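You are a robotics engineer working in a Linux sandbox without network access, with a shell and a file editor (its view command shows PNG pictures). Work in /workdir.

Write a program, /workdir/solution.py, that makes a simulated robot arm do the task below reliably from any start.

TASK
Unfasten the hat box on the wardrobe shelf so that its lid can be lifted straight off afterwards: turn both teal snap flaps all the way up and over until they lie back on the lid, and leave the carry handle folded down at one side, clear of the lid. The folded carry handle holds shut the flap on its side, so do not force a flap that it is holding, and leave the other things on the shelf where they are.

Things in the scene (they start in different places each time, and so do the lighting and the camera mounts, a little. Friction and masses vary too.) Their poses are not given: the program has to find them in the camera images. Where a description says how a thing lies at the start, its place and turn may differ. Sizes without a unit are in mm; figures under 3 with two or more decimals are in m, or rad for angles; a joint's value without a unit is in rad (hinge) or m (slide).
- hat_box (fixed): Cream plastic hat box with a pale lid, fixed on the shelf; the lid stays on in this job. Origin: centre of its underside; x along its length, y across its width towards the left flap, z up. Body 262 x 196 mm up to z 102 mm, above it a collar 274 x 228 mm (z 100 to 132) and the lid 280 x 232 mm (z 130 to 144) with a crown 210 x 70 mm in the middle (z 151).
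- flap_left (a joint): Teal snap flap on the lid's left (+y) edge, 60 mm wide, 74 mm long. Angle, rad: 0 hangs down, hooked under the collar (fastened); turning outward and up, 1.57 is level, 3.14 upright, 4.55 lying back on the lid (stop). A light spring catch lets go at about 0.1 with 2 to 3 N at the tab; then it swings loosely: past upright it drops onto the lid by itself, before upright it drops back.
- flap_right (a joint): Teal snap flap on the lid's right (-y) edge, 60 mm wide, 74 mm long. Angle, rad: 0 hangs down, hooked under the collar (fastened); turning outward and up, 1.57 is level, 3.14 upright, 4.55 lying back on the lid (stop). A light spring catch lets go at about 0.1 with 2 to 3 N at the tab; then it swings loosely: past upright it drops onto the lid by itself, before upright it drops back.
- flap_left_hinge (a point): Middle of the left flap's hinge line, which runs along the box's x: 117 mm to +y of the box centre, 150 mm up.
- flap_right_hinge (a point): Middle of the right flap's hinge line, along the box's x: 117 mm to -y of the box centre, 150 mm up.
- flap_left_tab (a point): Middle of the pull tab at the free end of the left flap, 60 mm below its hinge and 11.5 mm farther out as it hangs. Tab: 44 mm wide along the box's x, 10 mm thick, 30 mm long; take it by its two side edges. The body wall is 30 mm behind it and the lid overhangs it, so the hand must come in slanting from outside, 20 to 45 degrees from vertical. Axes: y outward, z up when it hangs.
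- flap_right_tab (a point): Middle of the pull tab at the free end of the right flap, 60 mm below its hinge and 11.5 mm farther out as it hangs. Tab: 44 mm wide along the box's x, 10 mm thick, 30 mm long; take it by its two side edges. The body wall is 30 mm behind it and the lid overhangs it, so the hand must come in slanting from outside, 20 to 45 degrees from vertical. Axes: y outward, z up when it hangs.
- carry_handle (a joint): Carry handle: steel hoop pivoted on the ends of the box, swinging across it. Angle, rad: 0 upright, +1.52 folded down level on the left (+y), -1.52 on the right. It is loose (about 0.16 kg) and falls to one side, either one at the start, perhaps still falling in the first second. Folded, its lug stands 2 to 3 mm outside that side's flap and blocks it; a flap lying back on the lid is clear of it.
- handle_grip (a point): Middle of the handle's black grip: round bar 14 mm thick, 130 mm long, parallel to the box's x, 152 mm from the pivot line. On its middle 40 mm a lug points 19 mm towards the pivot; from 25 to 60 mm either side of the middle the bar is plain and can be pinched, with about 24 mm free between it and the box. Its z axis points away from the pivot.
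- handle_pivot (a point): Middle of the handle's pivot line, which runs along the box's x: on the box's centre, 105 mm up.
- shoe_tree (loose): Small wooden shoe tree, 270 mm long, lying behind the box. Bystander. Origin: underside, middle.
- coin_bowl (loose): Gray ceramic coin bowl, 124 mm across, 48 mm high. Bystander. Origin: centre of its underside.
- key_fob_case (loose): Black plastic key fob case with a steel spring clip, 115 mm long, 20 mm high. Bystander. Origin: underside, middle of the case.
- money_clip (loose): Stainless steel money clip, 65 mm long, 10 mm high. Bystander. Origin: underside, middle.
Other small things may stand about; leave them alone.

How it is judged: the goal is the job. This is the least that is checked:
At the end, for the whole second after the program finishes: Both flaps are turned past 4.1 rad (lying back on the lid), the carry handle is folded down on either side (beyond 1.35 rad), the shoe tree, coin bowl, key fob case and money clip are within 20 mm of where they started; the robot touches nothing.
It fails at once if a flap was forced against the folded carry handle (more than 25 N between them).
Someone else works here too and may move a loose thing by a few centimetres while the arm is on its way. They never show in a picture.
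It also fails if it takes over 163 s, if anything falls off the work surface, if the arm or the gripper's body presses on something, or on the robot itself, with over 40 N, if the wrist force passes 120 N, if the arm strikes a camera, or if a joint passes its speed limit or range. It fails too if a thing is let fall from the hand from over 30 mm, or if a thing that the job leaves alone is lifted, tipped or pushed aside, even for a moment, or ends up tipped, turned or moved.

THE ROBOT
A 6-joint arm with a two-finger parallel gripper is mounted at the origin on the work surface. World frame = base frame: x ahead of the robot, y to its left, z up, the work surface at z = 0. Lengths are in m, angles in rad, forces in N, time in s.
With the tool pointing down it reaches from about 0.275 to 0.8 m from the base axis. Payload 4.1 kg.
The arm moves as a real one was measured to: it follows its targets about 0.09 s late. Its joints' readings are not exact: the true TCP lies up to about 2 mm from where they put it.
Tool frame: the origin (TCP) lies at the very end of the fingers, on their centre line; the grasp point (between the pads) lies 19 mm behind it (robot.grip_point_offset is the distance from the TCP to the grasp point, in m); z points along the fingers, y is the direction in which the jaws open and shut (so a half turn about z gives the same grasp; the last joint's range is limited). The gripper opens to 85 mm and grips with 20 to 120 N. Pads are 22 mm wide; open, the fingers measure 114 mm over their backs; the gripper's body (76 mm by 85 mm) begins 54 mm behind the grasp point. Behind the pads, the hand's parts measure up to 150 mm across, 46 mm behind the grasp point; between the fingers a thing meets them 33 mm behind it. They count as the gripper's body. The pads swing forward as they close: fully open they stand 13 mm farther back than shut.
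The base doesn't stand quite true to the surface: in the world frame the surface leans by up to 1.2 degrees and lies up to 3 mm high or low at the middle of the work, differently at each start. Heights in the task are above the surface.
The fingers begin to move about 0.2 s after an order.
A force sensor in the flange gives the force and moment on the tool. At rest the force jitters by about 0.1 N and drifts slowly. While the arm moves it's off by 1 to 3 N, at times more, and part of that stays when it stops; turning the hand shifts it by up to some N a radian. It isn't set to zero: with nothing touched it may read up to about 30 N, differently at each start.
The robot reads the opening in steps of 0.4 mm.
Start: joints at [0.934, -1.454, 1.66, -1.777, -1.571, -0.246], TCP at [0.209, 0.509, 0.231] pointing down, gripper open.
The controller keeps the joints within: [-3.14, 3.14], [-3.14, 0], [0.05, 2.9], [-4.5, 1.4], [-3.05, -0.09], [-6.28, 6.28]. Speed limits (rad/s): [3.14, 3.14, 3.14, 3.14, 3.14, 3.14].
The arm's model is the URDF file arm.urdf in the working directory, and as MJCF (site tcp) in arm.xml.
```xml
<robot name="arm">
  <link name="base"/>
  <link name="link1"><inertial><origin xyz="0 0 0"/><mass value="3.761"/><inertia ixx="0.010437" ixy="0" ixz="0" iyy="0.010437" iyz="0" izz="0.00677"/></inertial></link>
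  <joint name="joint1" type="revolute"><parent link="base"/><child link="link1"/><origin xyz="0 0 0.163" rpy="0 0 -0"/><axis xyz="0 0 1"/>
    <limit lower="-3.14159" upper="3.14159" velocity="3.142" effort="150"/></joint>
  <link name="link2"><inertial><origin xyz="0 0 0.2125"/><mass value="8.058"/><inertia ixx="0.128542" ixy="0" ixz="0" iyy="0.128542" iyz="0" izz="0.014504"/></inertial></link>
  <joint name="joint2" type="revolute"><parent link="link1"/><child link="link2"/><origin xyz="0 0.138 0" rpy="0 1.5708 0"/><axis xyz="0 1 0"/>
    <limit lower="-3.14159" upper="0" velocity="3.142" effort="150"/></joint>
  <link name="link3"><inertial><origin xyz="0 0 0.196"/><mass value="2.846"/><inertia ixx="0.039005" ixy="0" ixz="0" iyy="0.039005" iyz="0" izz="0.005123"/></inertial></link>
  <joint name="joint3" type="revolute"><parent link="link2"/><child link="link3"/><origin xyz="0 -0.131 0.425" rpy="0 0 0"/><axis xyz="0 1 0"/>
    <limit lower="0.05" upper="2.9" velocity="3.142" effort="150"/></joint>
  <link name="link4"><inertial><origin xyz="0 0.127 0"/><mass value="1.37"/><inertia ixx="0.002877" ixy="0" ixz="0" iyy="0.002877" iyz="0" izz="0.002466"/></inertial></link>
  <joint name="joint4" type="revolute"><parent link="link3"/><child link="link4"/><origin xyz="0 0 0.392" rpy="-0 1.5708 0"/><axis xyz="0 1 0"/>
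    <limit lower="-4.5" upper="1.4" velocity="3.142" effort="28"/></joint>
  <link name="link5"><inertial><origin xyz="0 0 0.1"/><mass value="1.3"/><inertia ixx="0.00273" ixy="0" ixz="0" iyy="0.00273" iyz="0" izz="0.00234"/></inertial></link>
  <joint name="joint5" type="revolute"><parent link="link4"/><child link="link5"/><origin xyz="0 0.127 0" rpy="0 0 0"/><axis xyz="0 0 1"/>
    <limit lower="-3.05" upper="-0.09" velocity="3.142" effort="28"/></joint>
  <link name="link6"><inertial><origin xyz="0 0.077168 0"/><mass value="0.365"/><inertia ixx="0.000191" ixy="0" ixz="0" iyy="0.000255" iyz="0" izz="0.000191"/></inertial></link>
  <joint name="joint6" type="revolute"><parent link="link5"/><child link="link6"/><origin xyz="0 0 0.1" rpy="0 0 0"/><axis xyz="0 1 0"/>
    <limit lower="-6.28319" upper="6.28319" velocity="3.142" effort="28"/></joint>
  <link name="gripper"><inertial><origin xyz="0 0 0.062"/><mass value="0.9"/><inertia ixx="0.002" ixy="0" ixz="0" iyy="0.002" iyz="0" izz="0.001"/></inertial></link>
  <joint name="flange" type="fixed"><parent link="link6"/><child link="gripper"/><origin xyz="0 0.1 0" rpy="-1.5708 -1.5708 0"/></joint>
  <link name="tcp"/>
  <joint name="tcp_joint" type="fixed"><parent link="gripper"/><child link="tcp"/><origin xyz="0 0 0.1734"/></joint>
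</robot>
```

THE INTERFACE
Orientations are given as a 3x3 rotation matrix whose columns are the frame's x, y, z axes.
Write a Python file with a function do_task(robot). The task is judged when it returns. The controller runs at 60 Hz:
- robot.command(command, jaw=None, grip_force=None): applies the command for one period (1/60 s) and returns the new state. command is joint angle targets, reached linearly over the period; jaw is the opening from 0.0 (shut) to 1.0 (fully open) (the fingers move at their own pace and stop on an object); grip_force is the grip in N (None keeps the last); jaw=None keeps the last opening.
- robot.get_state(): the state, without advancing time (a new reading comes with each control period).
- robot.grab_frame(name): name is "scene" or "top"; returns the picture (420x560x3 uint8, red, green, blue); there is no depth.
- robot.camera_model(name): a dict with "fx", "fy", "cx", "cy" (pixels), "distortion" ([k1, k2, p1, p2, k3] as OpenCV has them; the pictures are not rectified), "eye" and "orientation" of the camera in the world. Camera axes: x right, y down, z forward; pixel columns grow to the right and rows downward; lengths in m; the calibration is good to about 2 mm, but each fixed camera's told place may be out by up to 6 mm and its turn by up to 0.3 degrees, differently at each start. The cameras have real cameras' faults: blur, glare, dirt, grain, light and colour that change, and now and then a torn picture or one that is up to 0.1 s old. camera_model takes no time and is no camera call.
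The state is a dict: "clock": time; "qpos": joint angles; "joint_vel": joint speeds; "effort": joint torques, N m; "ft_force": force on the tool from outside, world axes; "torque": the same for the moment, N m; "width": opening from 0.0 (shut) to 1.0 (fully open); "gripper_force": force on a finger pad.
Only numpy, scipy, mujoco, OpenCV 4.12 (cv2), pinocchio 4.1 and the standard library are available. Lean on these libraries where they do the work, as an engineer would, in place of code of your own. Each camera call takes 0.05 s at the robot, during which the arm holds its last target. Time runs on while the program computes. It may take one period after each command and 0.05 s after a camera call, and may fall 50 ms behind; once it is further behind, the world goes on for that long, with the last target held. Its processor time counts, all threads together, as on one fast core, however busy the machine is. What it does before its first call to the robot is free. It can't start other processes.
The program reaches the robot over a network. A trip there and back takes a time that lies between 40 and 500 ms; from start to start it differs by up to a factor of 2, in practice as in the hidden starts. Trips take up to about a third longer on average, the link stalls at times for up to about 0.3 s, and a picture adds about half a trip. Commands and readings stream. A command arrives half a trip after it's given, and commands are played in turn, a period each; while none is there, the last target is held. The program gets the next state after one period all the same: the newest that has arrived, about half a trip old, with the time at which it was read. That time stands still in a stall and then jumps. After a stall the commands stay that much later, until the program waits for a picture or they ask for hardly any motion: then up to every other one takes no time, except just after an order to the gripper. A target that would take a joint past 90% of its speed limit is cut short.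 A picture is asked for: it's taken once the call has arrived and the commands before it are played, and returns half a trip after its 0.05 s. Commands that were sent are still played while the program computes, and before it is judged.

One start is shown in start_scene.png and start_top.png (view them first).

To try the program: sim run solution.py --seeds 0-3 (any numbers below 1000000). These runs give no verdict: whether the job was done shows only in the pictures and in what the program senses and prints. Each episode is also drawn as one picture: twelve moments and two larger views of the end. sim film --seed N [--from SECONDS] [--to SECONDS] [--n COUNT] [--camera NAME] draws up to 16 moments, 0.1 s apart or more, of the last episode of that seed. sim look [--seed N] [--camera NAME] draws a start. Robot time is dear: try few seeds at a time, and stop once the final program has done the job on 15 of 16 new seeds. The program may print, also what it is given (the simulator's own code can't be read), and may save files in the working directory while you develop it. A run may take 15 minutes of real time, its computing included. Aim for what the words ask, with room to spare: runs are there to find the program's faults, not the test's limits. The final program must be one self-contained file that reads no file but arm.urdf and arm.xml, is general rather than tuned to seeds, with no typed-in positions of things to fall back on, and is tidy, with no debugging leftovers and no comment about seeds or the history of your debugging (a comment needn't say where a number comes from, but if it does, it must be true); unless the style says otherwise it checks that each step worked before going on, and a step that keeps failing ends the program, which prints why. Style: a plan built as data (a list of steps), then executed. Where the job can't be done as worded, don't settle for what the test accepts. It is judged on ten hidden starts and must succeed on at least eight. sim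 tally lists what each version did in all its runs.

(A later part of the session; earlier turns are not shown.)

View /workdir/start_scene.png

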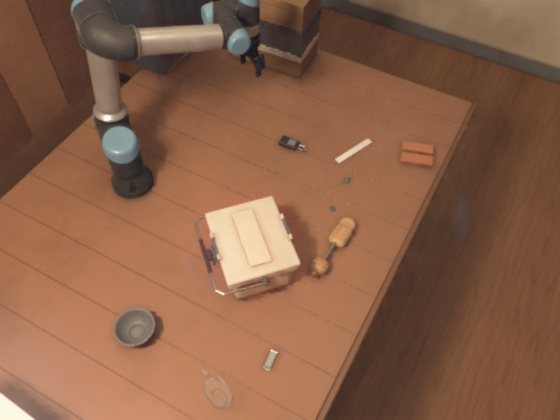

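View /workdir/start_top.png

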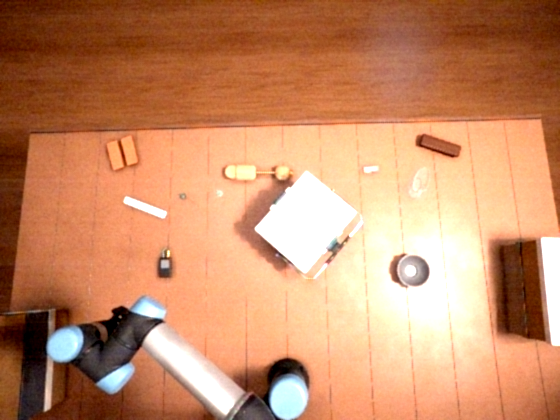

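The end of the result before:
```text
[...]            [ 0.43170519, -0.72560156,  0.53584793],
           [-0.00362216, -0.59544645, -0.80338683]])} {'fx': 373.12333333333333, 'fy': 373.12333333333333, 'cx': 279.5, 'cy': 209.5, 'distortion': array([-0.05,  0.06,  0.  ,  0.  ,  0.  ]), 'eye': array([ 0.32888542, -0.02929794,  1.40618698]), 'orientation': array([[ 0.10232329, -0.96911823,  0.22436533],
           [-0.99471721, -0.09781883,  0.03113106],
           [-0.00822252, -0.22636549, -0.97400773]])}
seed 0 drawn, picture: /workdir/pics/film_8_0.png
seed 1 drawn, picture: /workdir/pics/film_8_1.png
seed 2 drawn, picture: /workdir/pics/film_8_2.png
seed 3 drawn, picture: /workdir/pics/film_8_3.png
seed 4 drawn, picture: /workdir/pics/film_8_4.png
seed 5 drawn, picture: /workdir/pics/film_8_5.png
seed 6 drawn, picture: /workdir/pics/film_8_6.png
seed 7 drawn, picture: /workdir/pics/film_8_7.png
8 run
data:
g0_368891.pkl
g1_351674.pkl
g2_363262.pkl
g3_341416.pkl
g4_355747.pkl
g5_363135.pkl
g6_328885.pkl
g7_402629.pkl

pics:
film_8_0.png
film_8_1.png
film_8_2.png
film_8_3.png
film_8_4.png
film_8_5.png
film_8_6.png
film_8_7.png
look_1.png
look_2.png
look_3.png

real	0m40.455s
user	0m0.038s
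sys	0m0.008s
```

```bash
cd /workdir; cat > view.py <<'E'
import pickle,glob,numpy as np,cv2
def proj(m,P):
    c=(np.atleast_2d(P)-m['eye'])@m['orientation']; return c[:,:2]/c[:,2:]*m['fx']+[m['cx'],m['cy']]
for n,h in(('scene',85),('top',70)):
    T=[]
    for f in sorted(glob.glob('data/g*')):
        d=pickle.load(open(f,'rb'))[n]; u,v=proj(d['model'],[.53,-.05,.1])[0].astype(int)
        im=np.median(d['imgs'],0).astype(np.uint8)[v-h:v+h,u-h:u+h]
        T.append(cv2.resize(im,(480,480),interpolation=cv2.INTER_CUBIC))
    cv2.imwrite(f'pics/m_{n}.png',np.vstack([np.hstack(T[:4]),np.hstack(T[4:8])])[...,::-1])
E
python3 view.py
```

View /workdir/pics/m_scene.png

View /workdir/pics/m_top.png

View /workdir/pics/film_8_0.png

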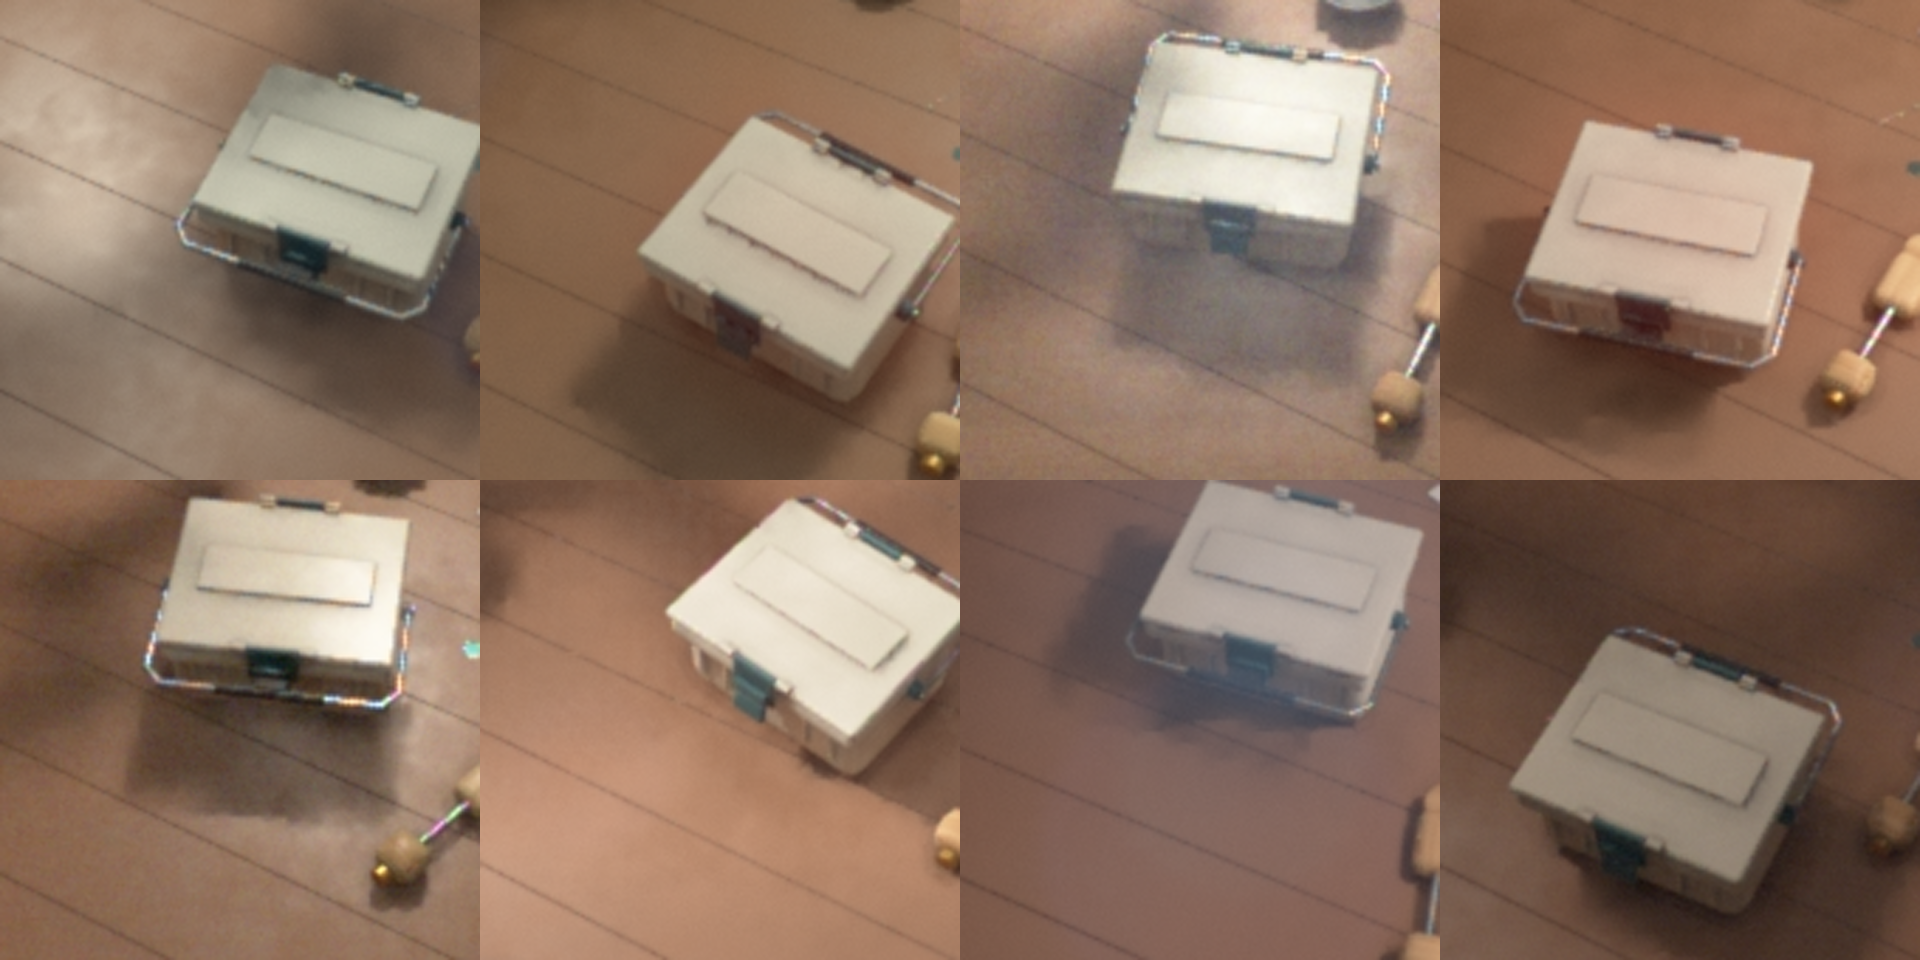

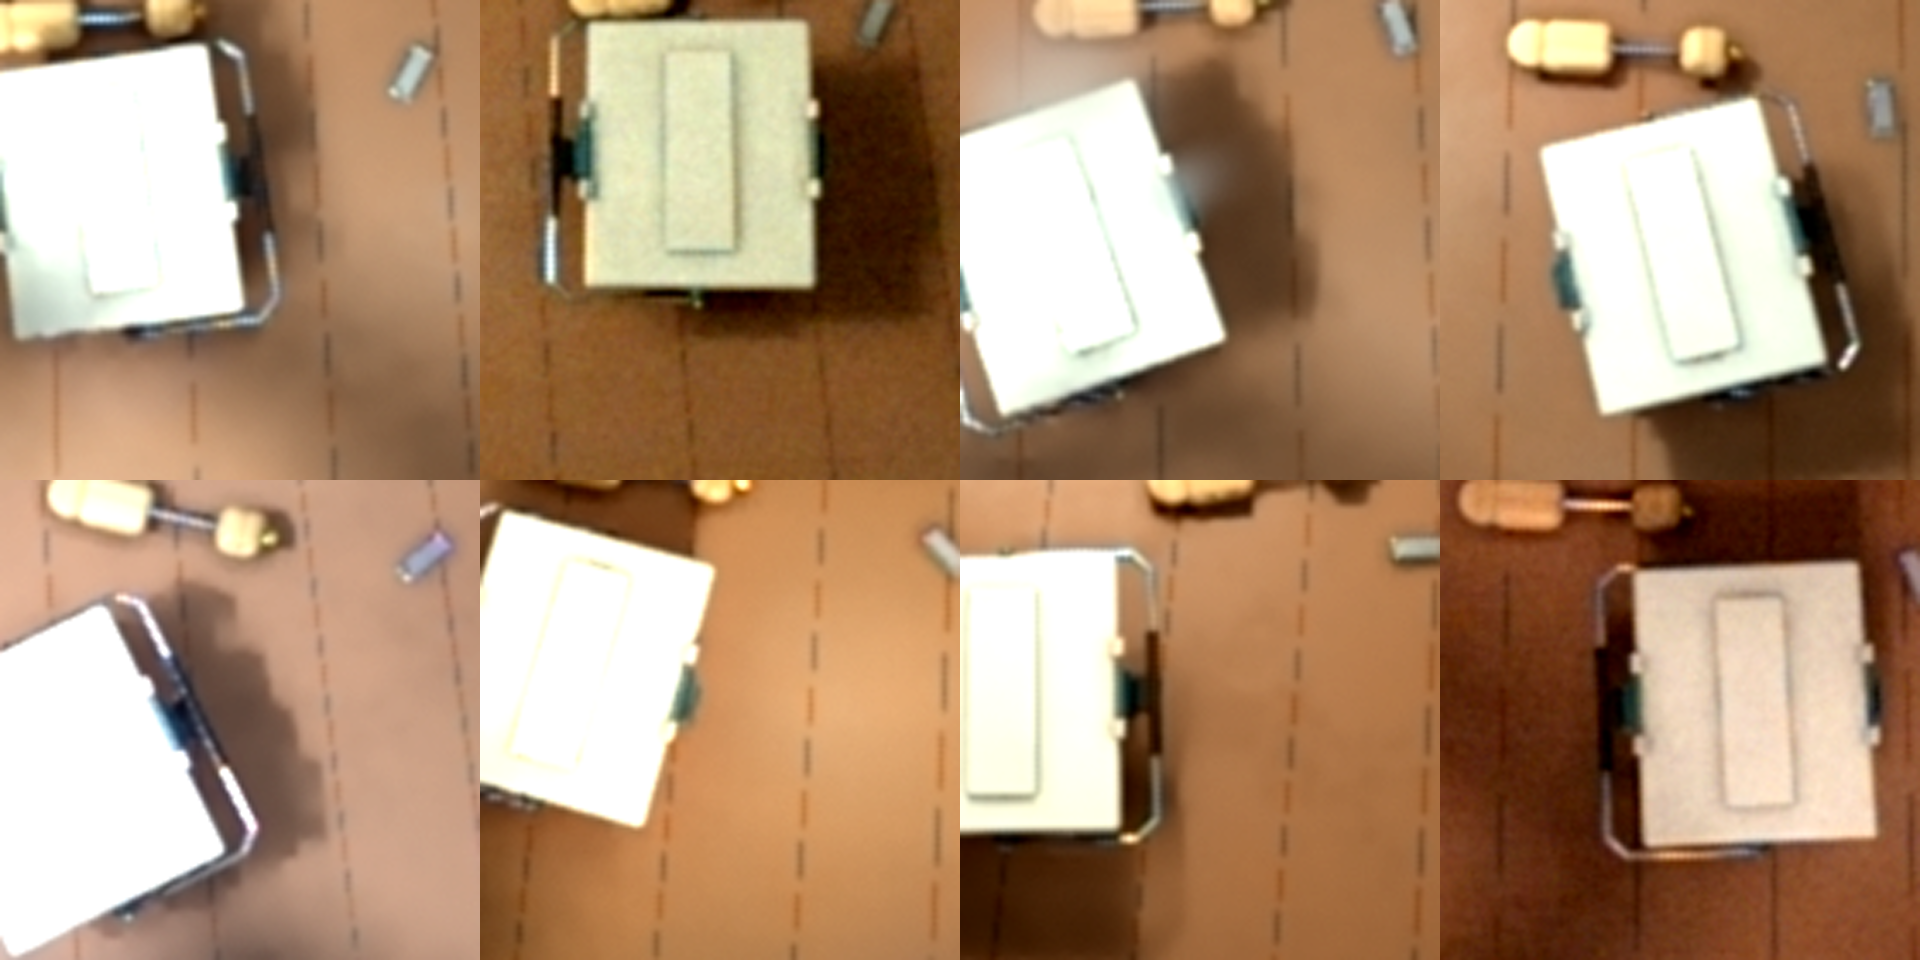

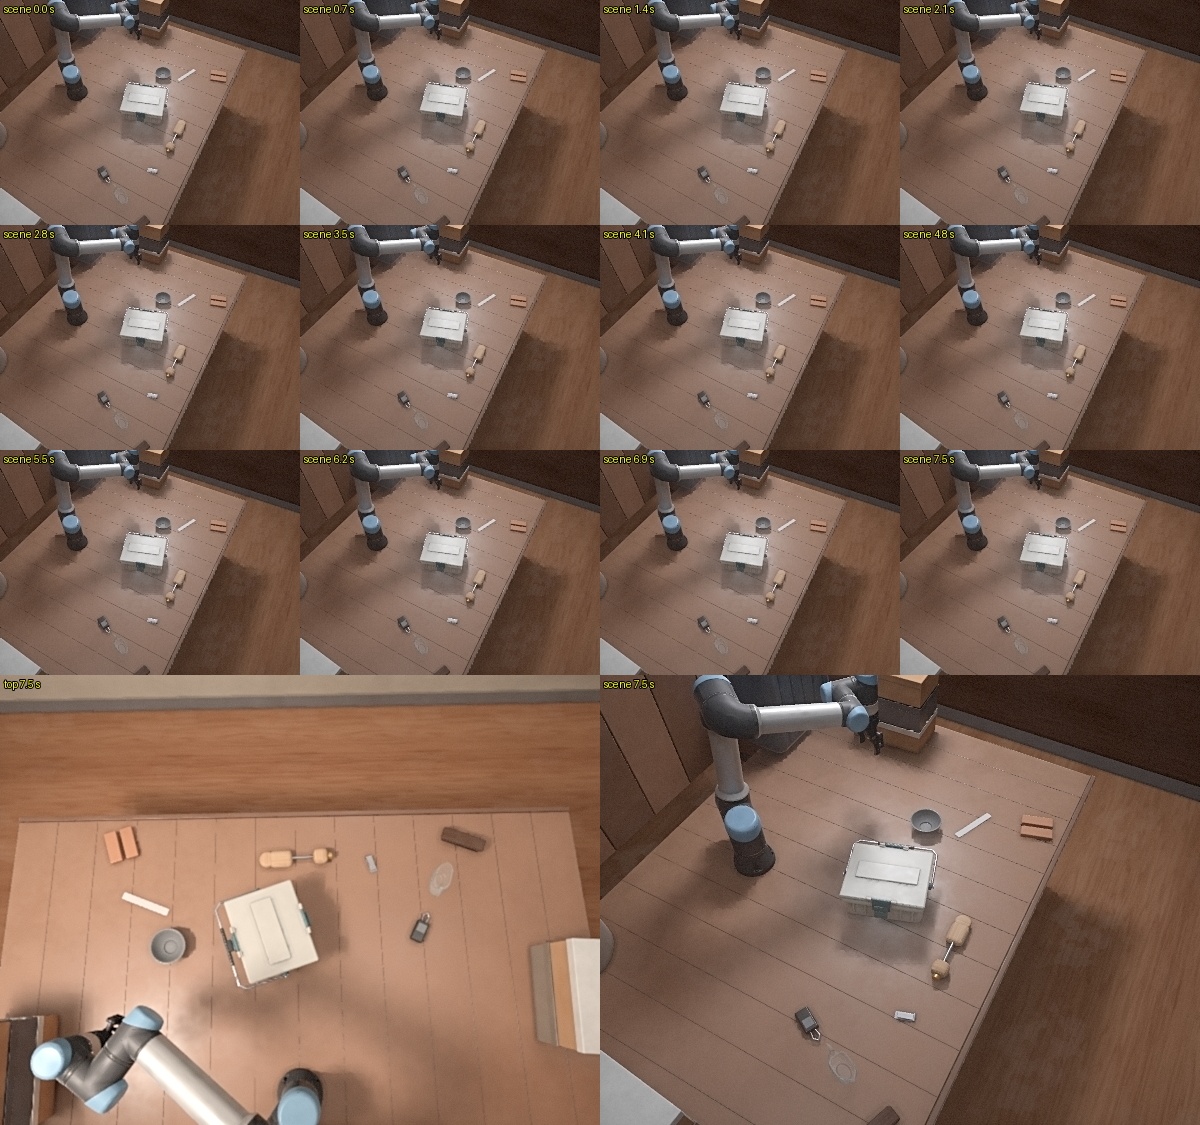

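```bash
cd /workdir; cat > part_head.py <<'E'
"""Unfasten the hat box: open the free flap, swing the handle over, open the other flap.

The cameras find the box to about a centimetre and tell which way the handle lies;
light fingertip touches on the lid then fix the box in the arm's own coordinates.
Lengths are in m, angles in rad. A `side` is +1 (the box's +y) or -1.
"""
from collections import namedtuple

import cv2
import mujoco
import numpy as np
from scipy.optimize import least_squares
from scipy.spatial.transform import Rotation

cv2.setNumThreads(1)

# The box, in its own frame.
LID_HALF_X, LID_HALF_Y, LID_TOP = 0.140, 0.116, 0.144
HINGE_Y, HINGE_Z = 0.117, 0.150
TAB_OUT, TAB_WIDTH = 0.0115, 0.044
PIVOT_Z, HANDLE_RADIUS, HANDLE_FOLDED, BAR_WIDTH = 0.105, 0.152, 1.52, 0.014


class StepFailed(Exception):
    """A step did not work; it may be tried again."""


class Frame:
    """A rigid pose in the world."""

    def __init__(self, origin, axes):
        self.origin, self.axes = np.asarray(origin, float), np.asarray(axes, float)

    @classmethod
    def level(cls, x, y, yaw):
        return cls([x, y, 0.0], Rotation.from_euler("z", yaw).as_matrix())

    def to_world(self, points):
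        return np.asarray(points) @ self.axes.T + self.origin

    def to_local(self, points):
        return (np.asarray(points) - self.origin) @ self.axes


E
cat > part_vision.py <<'E'
# ---------------------------------------------------------------- vision

class View:
    """One camera's picture, sampled at points of the world."""

    def __init__(self, model, frames):
        self.model = model
        picture = np.median(frames, axis=0).astype(np.float32)
        self.paleness = np.log(picture[..., 1:].mean(axis=2) + 20.0)
        self.brightness = np.log(picture.mean(axis=2) + 10.0)

    def sample(self, image, points):
        """Values of `image` at an (m, n, 3) array of world points."""
        m = self.model
        rays = (points - m["eye"]) @ m["orientation"]
        x, y = rays[..., 0] / rays[..., 2], rays[..., 1] / rays[..., 2]
        k1, k2, p1, p2, k3 = m["distortion"]
        r2 = x * x + y * y
        gain = 1 + r2 * (k1 + r2 * (k2 + r2 * k3))
        u = m["cx"] + m["fx"] * (x * gain + 2 * p1 * x * y + p2 * (r2 + 2 * x * x))
        v = m["cy"] + m["fy"] * (y * gain + 2 * p2 * x * y + p1 * (r2 + 2 * y * y))
        return cv2.remap(image, u.astype(np.float32), v.astype(np.float32),
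                         cv2.INTER_LINEAR, borderMode=cv2.BORDER_REPLICATE)

    def patch(self, box, xs, ys, z):
        """Log brightness on a level grid in the box's frame, one row for each x."""
        return self.sample(self.brightness, box.to_world(grid(xs, ys, z)))


def grid(xs, ys, z):
    x, y = np.meshgrid(xs, ys, indexing="ij")
    return np.stack([x, y, np.full_like(x, z)], axis=-1)


def search_lid(view):
    """Best (x, y, yaw) within reach for a lid-sized rectangle, paler inside on all four edges."""
    cell, band = 0.004, 3
    ticks = np.arange(-0.64, 0.64, cell)
    nx, ny = round(LID_HALF_X / cell), round(LID_HALF_Y / cell)
    plane = grid(ticks, ticks, LID_TOP)
    middle = np.array([0.55, 0.0, 0.0])
    picture = view.sample(view.paleness, plane + middle)
    centre = (-ticks[0] / cell,) * 2
    within = np.hypot(plane[..., 0], plane[..., 1]) < 0.42
    best_score, best = -np.inf, None
    for yaw in np.radians(np.arange(-90, 90, 3)):
        turn = cv2.getRotationMatrix2D(centre, -np.degrees(yaw), 1.0)
        turned = cv2.warpAffine(picture, turn, picture.shape, borderMode=cv2.BORDER_REPLICATE)
        strips = (cv2.blur(turned, (2 * ny - 5, band)), cv2.blur(turned, (band, 2 * nx - 5)))
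        edges = np.array([np.roll(strips[axis], sign * (half - band), axis)
                          - np.roll(strips[axis], sign * (half + band), axis)
                          for axis, half in enumerate((nx, ny)) for sign in (1, -1)])
        score = np.where(within, edges.min(axis=0) + 0.25 * edges.mean(axis=0), -np.inf)
        at = np.unravel_index(score.argmax(), score.shape)
        if score[at] > best_score:
            x, y, _ = Frame.level(*middle[:2], yaw).to_world(plane[at])
            best_score, best = score[at], np.array([x, y, yaw])
    return best


def fit_lid(view, guess):
    """Fit (x, y, yaw) to the lid's outline; also gives the share of the outline that agrees."""
    along_end = np.linspace(-0.10, 0.10, 20)
    along_side = np.r_[np.linspace(-0.125, -0.055, 10), np.linspace(0.055, 0.125, 10)]
    points = np.array([[s * LID_HALF_X, t, LID_TOP] for s in (1, -1) for t in along_end]
                      + [[t, s * LID_HALF_Y, LID_TOP] for s in (1, -1) for t in along_side])
    normals = np.repeat([[1.0, 0, 0], [-1, 0, 0], [0, 1, 0], [0, -1, 0]], 20, axis=0)
    pose = np.r_[guess, 0.0]            # the fourth figure: how far glare swells the outline
    for reach in (0.016, 0.010, 0.007):
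        offsets = np.arange(-reach, reach, 0.0005)
        lines = points[:, None] + normals[:, None] * offsets[:, None]
        lines = Frame.level(*pose[:3]).to_world(lines)
        profiles = np.exp(view.sample(view.paleness, lines))
        slopes = np.gradient(cv2.GaussianBlur(profiles, (0, 1), 3.0), axis=1)
        found = lines[np.arange(len(lines)), slopes.argmin(axis=1)]

        def misses(p):
            return ((Frame.level(*p[:3]).to_local(found) - points) * normals).sum(axis=1) - p[3]

        pose = least_squares(misses, pose, loss="cauchy", f_scale=0.001).x
    return pose[:3], np.mean(np.abs(misses(pose)) < 0.002)


def grip_contrast(view, box, side):
    """How much the black grip, folded on `side`, stands out from the hoop and the shelf."""
    y, z = HANDLE_RADIUS * np.sin(HANDLE_FOLDED), PIVOT_Z + HANDLE_RADIUS * np.cos(HANDLE_FOLDED)
    ys = side * (y + np.arange(-0.008, 0.0241, 0.002))
    on_grip = view.patch(box, np.linspace(-0.055, 0.055, 23), ys, z).mean(axis=0)
    beyond = np.linspace(0.080, 0.115, 8)
    on_hoop = view.patch(box, np.r_[-beyond, beyond], ys, z).mean(axis=0)
    return np.max(np.minimum(on_grip[8:], on_hoop[:-8]) - on_grip[:-8])


def flap_contrast(view, box, side):
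    """How much darker than the lid the place is where an open flap lies."""
    ys = side * np.linspace(0.065, 0.095, 8)
    beside = np.linspace(0.055, 0.085, 6)
    lid = view.patch(box, np.r_[-beside, beside], ys, LID_TOP)
    flap = view.patch(box, np.linspace(-0.014, 0.014, 8), ys, HINGE_Z)
    return np.median(lid) - np.median(flap)


E
cat > vtest.py <<'E'
exec(open('part_head.py').read()+open('part_vision.py').read())
import pickle,glob,time
np.set_printoptions(precision=4,suppress=True,linewidth=200)
for f in sorted(glob.glob('data/g*')):
    d=pickle.load(open(f,'rb'))
    t=time.time()
    V={n:View(d[n]['model'],d[n]['imgs']) for n in d}
    g=search_lid(V['top']); t=time.time()-t; g2=search_lid(V['scene'])
    a,qa=fit_lid(V['top'],g); b,qb=fit_lid(V['scene'],a)
    A,B=Frame.level(*a),Frame.level(*b)
    print(f[5:7],'%.2f'%t,a,qa,qb,'coarse',(g-a),(g2-b),'d',(b-a)*1000)
    print('    grip',np.array([grip_contrast(V[n],F,s) for n,F in(('top',A),('scene',B)) for s in(1,-1)]),'flap',np.array([flap_contrast(V[n],F,s) for n,F in(('top',A),('scene',B)) for s in(1,-1)]))
E
python3 vtest.py; for s in 10 11 12 13 14 15 16 17 18 19 20 21; do sim look --seed $s --camera top; done >/dev/null; python3 -c "
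import cv2,numpy as np
T=[cv2.imread(f'pics/look_{i}.png') for i in range(4,20)]; T=[t for t in T if t is not None]; print(len(T),T[0].shape)
cv2.imwrite('pics/m.png',np.vstack([np.hstack(T[i:i+4]) for i in (0,4,8)]))"; ls pics
```

```text
g0 0.30 [0.5863 0.0829 0.0971] 0.9125 0.8625 coarse [-0.0009  0.0013  0.0076] [ 0.004  -0.0003  0.0203] d [  8.2591  -9.1165 -12.6051]
    grip [0.0342 0.5397 0.0508 0.1979] flap [-0.      0.     -0.0058 -0.0025]
g1 0.20 [ 0.6217 -0.035  -0.0936] 0.975 0.9125 coarse [ 0.0009 -0.0008 -0.0111] [-0.0004 -0.0013 -0.0156] d [-6.1911  5.3747  4.4699]
    grip [1.4909 0.0499 0.4789 0.134 ] flap [-0.0185 -0.0173 -0.0107 -0.0057]
g2 0.19 [0.5262 0.0855 0.3122] 0.9875 0.825 coarse [ 0.0004 -0.0005  0.0019] [ 0.0021 -0.0056 -0.0122] d [-15.5493   8.9565  14.1707]
    grip [ 0.6906 -0.085   0.1902  0.0634] flap [ 0.      0.     -0.0281 -0.0185]
g3 0.19 [ 0.5153 -0.0481  0.2575] 0.975 0.8875 coarse [ 0.0026 -0.002   0.0043] [ 0.0028 -0.0017 -0.0041] d [ 4.6411 -3.0735  8.4487]
    grip [0.0126 1.1354 0.0967 0.1157] flap [-0.0006  0.0004  0.0146  0.0108]
g4 0.19 [0.4888 0.1393 0.3571] 1.0 0.875 coarse [-0.0008 -0.0003  0.0094] [-0.0027 -0.0008 -0.0535] d [-4.7121 -5.1846 10.5435]
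    grip [-0.008   0.3319  0.1822  0.3672] flap [ 0.      0.     -0.0005  0.0293]
g5 0.18 [ 0.5714  0.1105 -0.19  ] 0.9875 0.925 coarse [-0.002  -0.0001 -0.0194] [-0.0014  0.0026  0.0326] d [-5.2028  6.0065  0.3552]
    grip [0.8625 0.0085 0.2141 0.0401] flap [ 0.      0.     -0.0201 -0.0027]
g6 0.18 [0.5369 0.1525 0.1228] 0.9 0.8 coarse [ 0.0012 -0.0005  0.0343] [ 0.0009  0.0002 -0.0159] d [-0.4932  6.8883 -2.1054]
    grip [-0.004   1.184   0.048  -0.0081] flap [-0.0059 -0.0019 -0.011  -0.0021]
g7 0.20 [ 0.5496 -0.119   0.0501] 1.0 0.975 coarse [-0.0034  0.0019  0.0546] [ 0.0006 -0.0002  0.0044] d [ 1.8777  3.1423 -2.0802]
    grip [ 1.365  -0.0126  0.2672  0.3349] flap [-0.0321 -0.0024 -0.0209 -0.0079]
12 (420, 560, 3)
film_8_0.png
film_8_1.png
film_8_2.png
film_8_3.png
film_8_4.png
film_8_5.png
film_8_6.png
film_8_7.png
look_1.png
look_10.png
look_11.png
look_12.png
look_13.png
look_14.png
look_15.png
look_2.png
look_3.png
look_4.png
look_5.png
look_6.png
look_7.png
look_8.png
look_9.png
m.png
m_scene.png
m_top.png
[ WARN:0@0.103] global loadsave.cpp:275 findDecoder imread_('pics/look_16.png'): can't open/read file: check file path/integrity
[ WARN:0@0.103] global loadsave.cpp:275 findDecoder imread_('pics/look_17.png'): can't open/read file: check file path/integrity
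[ WARN:0@0.103] global loadsave.cpp:275 findDecoder imread_('pics/look_18.png'): can't open/read file: check file path/integrity
[ WARN:0@0.103] global loadsave.cpp:275 findDecoder imread_('pics/look_19.png'): can't open/read file: check file path/integrity
```

View /workdir/pics/m.png

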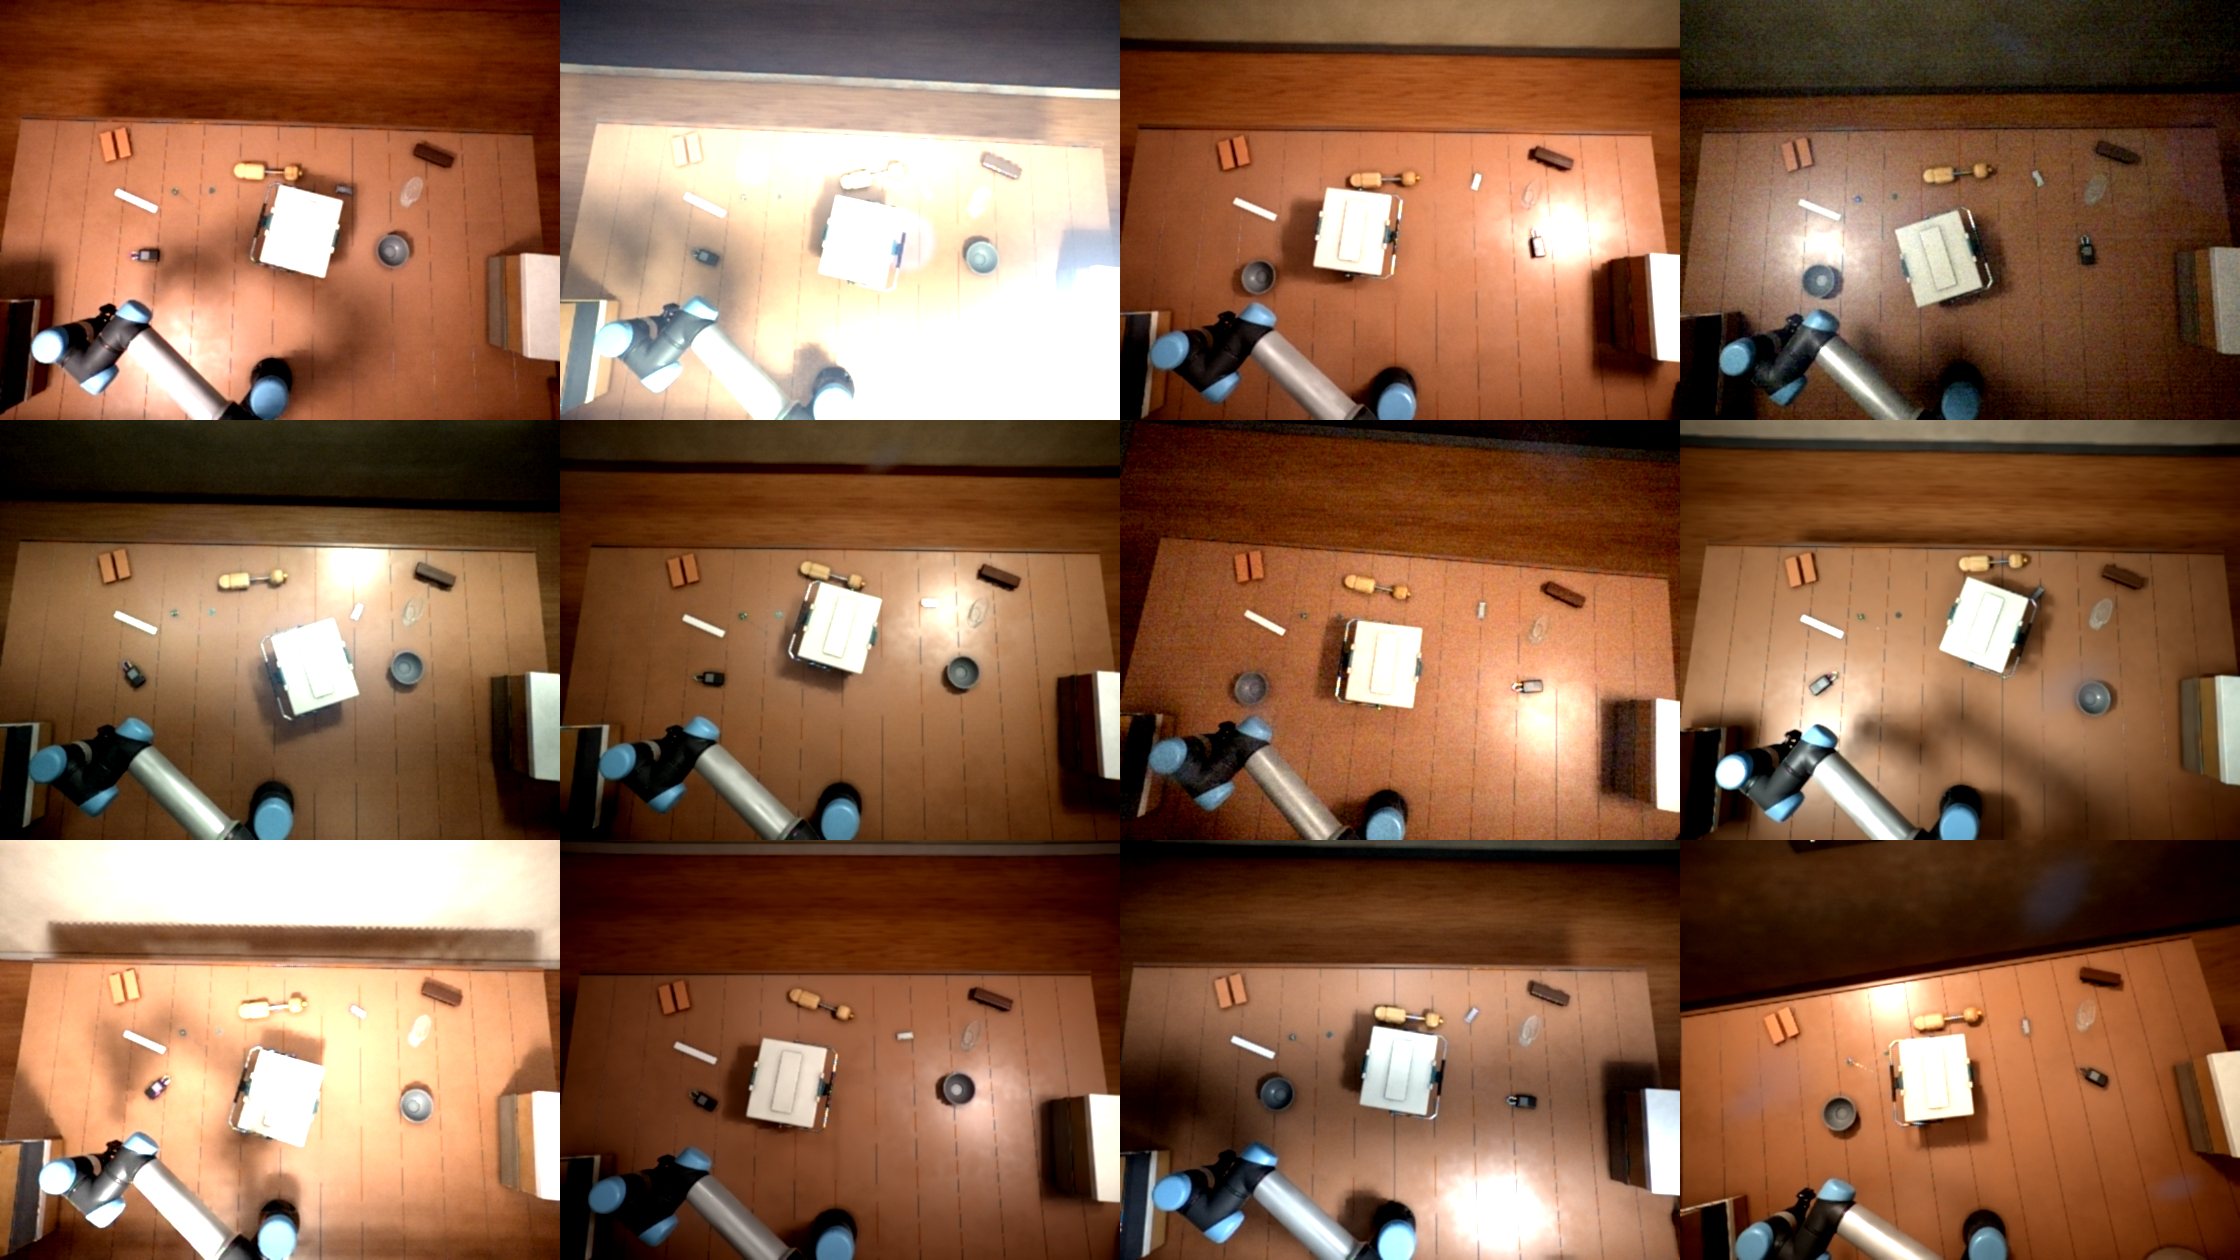

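```bash
cd /workdir; cat > part_arm.py <<'E'
# ---------------------------------------------------------------- the arm

PERIOD = 1 / 60
FULL_OPENING = 0.085
GRIP_FORCE = 20.0
JOINT_SPEED = 1.5


def ease(u):
    """Rest-to-rest progress with a steady middle part; its top speed is 4/3 of the mean."""
    def ramp(t):
        return (t - np.sin(4 * np.pi * t) / (4 * np.pi)) / 1.5
    return ramp(u) if u < 0.25 else 1 - ramp(1 - u) if u > 0.75 else (u - 0.125) / 0.75


def pad_setback(opening):
    """How far the pads, swinging on their links, stand behind the TCP."""
    return 0.013 * (opening / FULL_OPENING) ** 2.5


class Arm:
    """Kinematics and streamed motion. Readings lag the commands by the link's round trip."""

    def __init__(self, robot):
        self.model = mujoco.MjModel.from_xml_path("arm.xml")
        self.data = mujoco.MjData(self.model)
        self.site = self.model.site("tcp").id
        self.robot = robot
        self.state = robot.get_state()
        self.target = np.array(self.state["qpos"])

    def forward(self, q):
        self.data.qpos[:] = q
        mujoco.mj_kinematics(self.model, self.data)
        return Frame(self.data.site_xpos[self.site].copy(),
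                     self.data.site_xmat[self.site].reshape(3, 3).copy())

    def inverse(self, pose, q):
        jacobian = np.zeros((6, 6))
        for _ in range(60):
            now = self.forward(q)
            turn = cv2.Rodrigues(pose.axes @ now.axes.T)[0].ravel()
            error = np.r_[pose.origin - now.origin, turn]
            if np.abs(error).max() < 2e-5:
                low, high = self.model.jnt_range.T
                if np.all((q > low + 0.05) & (q < high - 0.05)):
                    return q
                break
            mujoco.mj_comPos(self.model, self.data)
            mujoco.mj_jacSite(self.model, self.data, jacobian[:3], jacobian[3:], self.site)
            step = np.linalg.solve(jacobian.T @ jacobian + 1e-6 * np.eye(6), jacobian.T @ error)
            q = q + step / max(1.0, np.abs(step).max() / 0.3)
        raise StepFailed(f"the arm cannot reach {np.round(pose.origin, 3)}")

    @property
    def pose(self):
        """The pose last commanded."""
        return self.forward(self.target)

    @property
    def force(self):
        return np.array(self.state["ft_force"])

    @property
    def opening(self):
        return self.state["width"] * FULL_OPENING

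    def send(self, q, **gripper):
        self.target = q
        self.state = self.robot.command(q, **gripper)

    def hold(self, seconds):
        """Stand still; gives the mean force meanwhile."""
        forces = []
        for _ in range(round(seconds / PERIOD)):
            self.send(self.target)
            forces.append(self.force)
        return np.mean(forces, axis=0)

    def settle(self, watch=lambda: None):
        """Wait until the readings show the arm at rest on its target."""
        for _ in range(round(2.5 / PERIOD)):
            if (np.abs(self.state["qpos"] - self.target).max() < 0.002
                    and np.abs(self.state["joint_vel"]).max() < 0.015):
                return
            self.send(self.target)
            watch()

    def follow(self, path, seconds, force_limit=None):
        """Move along path(0..1). With a force limit, wait for the end and back off if it is met."""
        knots = [self.target]
        for s in np.linspace(0, 1, 81)[1:]:
            knots.append(self.inverse(path(s), knots[-1]))
        knots = np.array(knots)
        seconds = max(seconds, 80 * np.abs(np.diff(knots, axis=0)).max() * 4 / 3 / JOINT_SPEED)
        joints = CubicSpline(np.linspace(0, 1, 81), knots)
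        count = int(seconds / PERIOD) + 1
        zero, sent = self.force, [self.target]

        def watch():
            felt = np.linalg.norm(self.force - zero)
            if force_limit is not None and felt > force_limit:
                met_at = np.abs(np.array(sent) - self.state["qpos"]).max(axis=1).argmin()
                for q in sent[max(met_at - 6, 0):][::-1]:
                    self.send(q)
                self.settle()
                raise StepFailed(f"the hand met {felt:.0f} N")

        for i in range(1, count + 1):
            self.send(joints(ease(i / count)))
            sent.append(self.target)
            watch()
        if force_limit is not None:
            self.settle(watch)

    def move(self, goal, speed=0.25, force_limit=None):
        """Move the TCP in a straight line."""
        start = self.pose
        shift = goal.origin - start.origin
        turn = Rotation.from_matrix(goal.axes @ start.axes.T).as_rotvec()
        self.follow(lambda s: Frame(start.origin + s * shift,
                                    Rotation.from_rotvec(s * turn).as_matrix() @ start.axes),
                    0.3 + max(np.linalg.norm(shift) / speed, np.linalg.norm(turn) / 1.1),
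                    force_limit)

    def shift(self, by, speed=0.25, force_limit=None):
        self.move(Frame(self.pose.origin + by, self.pose.axes), speed, force_limit)

    def order_jaws(self, opening):
        self.send(self.target, jaw=opening / FULL_OPENING, grip_force=GRIP_FORCE)

E
sed -i 's/^from scipy.optimize/from scipy.interpolate import CubicSpline\nfrom scipy.optimize/' part_head.py
cat > exp_tail.py <<'E'
import pickle
def do_task(robot):
    arm=Arm(robot); arm.order_jaws(0); arm.hold(.5)
    d={n:dict(model=robot.camera_model(n),imgs=[robot.grab_frame(n) for i in range(2)]) for n in('scene','top')}
    pickle.dump(d,open('data/gx_%d.pkl'%int(d['top']['model']['eye'][0]*1e6),'wb'))
    V={n:View(d[n]['model'],d[n]['imgs']) for n in d}
    g=search_lid(V['scene']); b,qb=fit_lid(V['scene'],g); a,qa=fit_lid(V['top'],b)
    print(a,qa,b,qb)
    box=Frame.level(*(a+b)/2)
    side=-1 if grip_contrast(V['top'],Frame.level(*a),1)>grip_contrast(V['top'],Frame.level(*a),-1) else 1
    print(side, arm.pose.axes)
    R=box.axes@np.array([[0,-1,0],[-1,0,0],[0,0,-1.]])
    L=[]
    def probe(d,reach,lead):
        arm.settle(); z=arm.hold(.2); st=arm.pose; s=0; log=[]; hit=False
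        def rec():
            m=(arm.forward(arm.state['qpos']).origin-st.origin)@d; f=-(arm.force-z)@d
            log.append((arm.state['clock'],s,m,f,*(arm.force-z))); return m,f
        for i in range(900):
            m,f=rec()
            if f>5 or s>reach: break
            s=max(s,min(s+.005/60,m+lead)); arm.send(arm.inverse(Frame(st.origin+s*d,st.axes),arm.target))
        for i in range(50): arm.send(arm.target); rec()
        hit=st.origin+m*d
        for i in range(80):
            s-=.008/60; arm.send(arm.inverse(Frame(st.origin+s*d,st.axes),arm.target)); rec()
        L.append(np.array(log)); print(box.to_local(hit),np.array(log)[:,3].max()); return box.to_local(hit)
    arm.move(Frame(box.to_world([0,side*.075,.22]),R))
    arm.move(Frame(box.to_world([0,side*.075,.16]),R))
    h=probe(np.array([0,0,-1.]),.03,.0015)
    arm.move(Frame(box.to_world([0.08,side*.145,.17]),R))
    arm.move(Frame(box.to_world([0.08,side*.145,h[2]-.009]),R))
    probe(-side*box.axes[:,1],.04,.002)
    arm.shift([0,0,.04])
    arm.move(Frame(box.to_world([-0.165,side*.06,.17]),R))
    arm.move(Frame(box.to_world([-0.165,side*.06,h[2]-.009]),R))
    probe(box.axes[:,0],.04,.002)
    arm.shift([0,0,.04])
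    pickle.dump(L,open('probe.pkl','wb'))
E
cat part_head.py part_vision.py part_arm.py exp_tail.py > exp.py; sim run exp.py --seeds 11; python3 -c "
import pickle,numpy as np
np.set_printoptions(precision=2,suppress=True,linewidth=200)
for l in pickle.load(open('probe.pkl','rb')):
    l[:,1:3]*=1000; print(l[:-170:40]);print(l[-170::6]); print()
"
```

```text
seed 11: ran (41.85 s, 0.14 s of it while the program computed)
  peaks (forces smoothed over 0.04 s; joint_speed as a share of its limit): {'wrist_N': 27.22, 'joint_speed': 0.27}
  printed:
    [ 0.51160009 -0.06315196 -0.16627356] 0.7375 [ 0.5159251  -0.06999256 -0.15888998] 0.9875
    1 [[ 3.80925126e-01  9.24605888e-01  8.79013163e-06]
     [ 9.24605888e-01 -3.80925126e-01  1.98944526e-05]
     [ 2.17429100e-05  5.49110570e-07 -1.00000000e+00]]
    [-7.17430614e-07  7.50000587e-02  1.41168943e-01] 23.962179876873368
    [0.07999976 0.13349873 0.13216901] 14.418200499364229
    [-0.14465839  0.06000006  0.13216907] 22.71354637846447
seed 11 drawn, picture: /workdir/pics/film_9_11.png
1 run
[[ 8.05  0.   -0.    0.07 -0.07 -0.06  0.07]
 [ 8.68  1.7   0.34 -0.01 -0.24  0.32 -0.01]
 [ 9.39  3.34  2.11  0.83 -0.61  0.58  0.83]
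 [10.03  5.27  3.86  1.16 -1.51  0.83  1.16]
 [10.7   6.78  5.35  1.13 -0.06  0.24  1.13]
 [11.36  8.43  7.01  0.86  0.2   0.27  0.86]
 [12.04 10.26  8.81  0.82  0.12  0.62  0.82]
 [12.7  11.9  10.43  0.11  0.   -0.03  0.11]
 [13.38 13.5  12.01  0.29 -0.38  0.67  0.29]
 [14.03 15.03 13.58  0.24 -0.54  0.74  0.24]
 [14.66 16.63 15.19  1.08 -0.38  0.31  1.08]
 [15.28 18.06 16.6   1.44 -0.27  0.6   1.44]]
[[ 15.67  18.84  17.38   1.33  -0.13   0.65   1.33]
 [ 15.8   19.19  17.73   1.43  -0.01   0.31   1.43]
 [ 15.88  19.31  17.87   1.62  -0.15  -0.18   1.62]
 [ 15.97  19.55  18.06   1.06  -0.22   0.13   1.06]
 [ 16.07  19.82  18.38   1.16  -0.11   0.12   1.16]
 [ 16.12  20.04  18.57   0.55  -0.04   0.44   0.55]
 [ 16.22  20.23  18.75   2.42  -0.71   0.41   2.42]
 [ 16.4   20.28  18.86   9.53  -4.32   1.01   9.53]
 [ 16.5   20.28  18.89  12.95  -5.96   1.2   12.95]
 [ 16.6   20.28  18.93  16.45  -7.99   1.64  16.45]
 [ 16.7   20.28  18.97  20.29 -10.07   2.04  20.29]
 [ 16.8   20.28  19.01  22.71 -11.51   1.95  22.71]
 [ 16.87  20.28  19.01  23.96 -12.49   2.31  23.96]
 [ 16.97  20.28  19.02  23.88 -12.01   2.21  23.88]
 [ 17.08  20.28  19.01  23.38 -12.26   2.2   23.38]
 [ 17.11  20.15  19.02  23.39 -12.25   2.45  23.39]
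 [ 17.2   19.35  19.01  23.34 -12.24   2.15  23.34]
 [ 17.4   18.55  19.01  23.51 -12.32   2.19  23.51]
 [ 17.49  17.75  19.01  23.6  -12.25   2.53  23.6 ]
 [ 17.58  16.95  19.01  23.31 -12.28   2.36  23.31]
 [ 17.68  16.15  19.    23.42 -11.92   2.09  23.42]
 [ 17.79  15.35  18.9   11.94  -6.42   1.47  11.94]
 [ 17.88  14.55  18.75   2.83  -1.52   0.63   2.83]
 [ 17.98  13.75  18.38   0.25  -0.01   0.21   0.25]
 [ 18.05  12.95  17.83  -0.01  -0.02   0.07  -0.01]
 [ 18.18  12.15  16.78  -0.21   0.16  -0.17  -0.21]
 [ 18.28  11.35  15.98  -0.33  -0.14   0.13  -0.33]
 [ 18.38  10.55  15.19  -0.43  -0.4    0.14  -0.43]
 [ 18.48   9.75  14.45  -0.41  -0.49   0.42  -0.41]]

[[20.71  0.   -0.01  0.01 -0.12  0.03  0.05]
 [21.38  2.31  0.38 -0.15 -0.24 -0.11 -0.22]
 [22.    4.45  2.45  1.08 -0.69  1.21  0.14]
 [22.61  6.19  4.23  1.23  0.59  1.15 -0.08]
 [23.36  8.37  6.4   0.68  0.61  0.59 -0.43]
 [24.02 10.59  8.62  1.06  0.37  1.01 -0.23]]
[[24.27 11.59  9.62  1.44  0.43  1.39 -0.44]
 [24.41 11.98 10.06  1.27  0.08  1.27 -0.46]
 [24.48 12.18 10.22  1.3  -0.08  1.33 -0.02]
 [24.57 12.47 10.52  0.9   0.03  0.91 -0.35]
 [24.66 12.76 10.83  0.52 -0.64  0.64  0.06]
 [24.8  13.22 11.39  2.02 -0.08  2.06 -0.62]
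 [24.9  13.45 11.48  4.45  0.92  4.36 -1.31]
 [25.   13.5  11.52  6.09  1.55  5.92 -1.26]
 [25.03 13.5  11.54  6.66  2.    6.42 -1.62]
 [25.13 13.5  11.59  8.45  2.63  8.13 -1.7 ]
 [25.3  13.5  11.73 12.2   3.93 11.72 -2.02]
 [25.31 13.5  11.73 12.18  3.97 11.69 -1.72]
 [25.39 13.5  11.78 13.98  4.39 13.45 -2.09]
 [25.54 13.5  11.79 14.2   4.59 13.64 -1.79]
 [25.68 13.5  11.78 14.16  4.77 13.56 -1.92]
 [25.78 13.36 11.8  14.18  4.62 13.62 -1.98]
 [25.88 12.56 11.78 14.15  4.71 13.57 -2.  ]
 [25.99 11.76 11.78 14.15  4.78 13.55 -2.02]
 [26.08 10.96 11.78 14.37  4.91 13.75 -1.95]
 [26.18 10.16 11.78 14.35  4.78 13.76 -1.9 ]
 [26.26  9.36 11.78 14.1   4.55 13.54 -1.73]
 [26.38  8.56 11.58 10.19  3.39  9.77 -1.77]
 [26.49  7.76 11.42  5.35  1.83  5.12 -1.04]
 [26.59  6.96 11.25  0.5   0.12  0.49 -0.86]
 [26.68  6.16 10.99  0.14  0.2   0.11 -0.95]
 [26.75  5.36 10.73  0.65  0.53  0.57 -0.63]
 [26.82  4.56 10.26  0.39  0.45  0.32 -0.07]
 [27.    3.76  8.8   0.61  0.72  0.5  -0.38]
 [27.1   2.96  8.    0.31  0.2   0.28 -0.55]]

[[30.3   0.   -0.01  0.21 -0.21  0.    0.01]
 [30.97  2.29  0.36 -0.52  0.42 -0.66 -0.09]
 [31.64  4.29  2.36 -0.3   0.29 -0.09 -0.31]
 [32.27  6.34  4.39 -0.73  0.66 -0.47 -0.34]
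 [32.98  8.82  6.89 -0.49  0.5   0.   -0.14]
 [33.64 11.08  9.15 -0.6   0.55 -0.39 -0.94]
 [34.3  13.24 11.25 -0.05  0.03 -0.13 -0.47]
 [34.93 14.78 13.3  -0.37  0.4   0.15 -0.28]
 [35.66 16.98 15.05 -0.25  0.36  0.67 -1.1 ]
 [36.27 19.03 17.07 -0.3   0.25 -0.32 -1.11]]
[[ 36.68  20.52  18.58  -0.09   0.06  -0.21  -0.75]
 [ 36.78  20.91  18.95  -0.62   0.57  -0.37  -1.01]
 [ 36.9   21.14  19.2   -0.28   0.21  -0.46  -1.26]
 [ 36.98  21.47  19.56  -0.32   0.28  -0.29  -1.46]
 [ 37.08  21.95  20.01  -0.2    0.24   0.24  -1.13]
 [ 37.11  22.07  20.07   0.83  -0.82   0.15  -0.92]
 [ 37.21  22.17  20.19   2.86  -2.81   0.53   0.51]
 [ 37.37  22.24  20.42   7.18  -7.09   1.14   3.86]
 [ 37.48  22.24  20.55  10.1   -9.93   1.91   5.4 ]
 [ 37.55  22.24  20.67  12.94 -12.82   1.78   7.55]
 [ 37.65  22.24  20.87  17.81 -17.57   2.9   11.62]
 [ 37.8   22.24  21.    20.81 -20.6    3.01  13.39]
 [ 37.87  22.24  21.03  21.89 -21.62   3.38  14.16]
 [ 38.01  22.24  21.04  22.45 -22.21   3.33  14.7 ]
 [ 38.11  22.24  21.04  22.41 -22.22   2.99  14.5 ]
 [ 38.17  22.1   21.04  22.18 -21.99   3.    14.59]
 [ 38.3   21.3   21.04  22.5  -22.32   2.95  14.46]
 [ 38.4   20.5   21.04  22.34 -22.13   3.08  14.4 ]
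 [ 38.5   19.7   21.05  22.5  -22.27   3.2   14.5 ]
 [ 38.56  18.9   21.04  22.52 -22.31   3.12  14.61]
 [ 38.66  18.1   21.04  22.71 -22.49   3.22  14.58]
 [ 38.79  17.3   20.76  15.15 -15.06   1.79   9.68]
 [ 38.91  16.5   20.53   9.33  -9.31   0.89   5.43]
 [ 38.99  15.7   20.4    6.5   -6.54   0.27   3.89]
 [ 39.09  14.9   20.02  -0.3    0.19  -0.7    0.16]
 [ 39.17  14.1   19.47  -0.8    0.83   0.08  -0.11]
 [ 39.29  13.3   18.54  -0.68   0.72   0.19   0.2 ]
 [ 39.39  12.5   17.73  -0.43   0.46   0.17  -0.29]
 [ 39.42  11.7   17.47  -0.04   0.01  -0.13  -0.64]]
```

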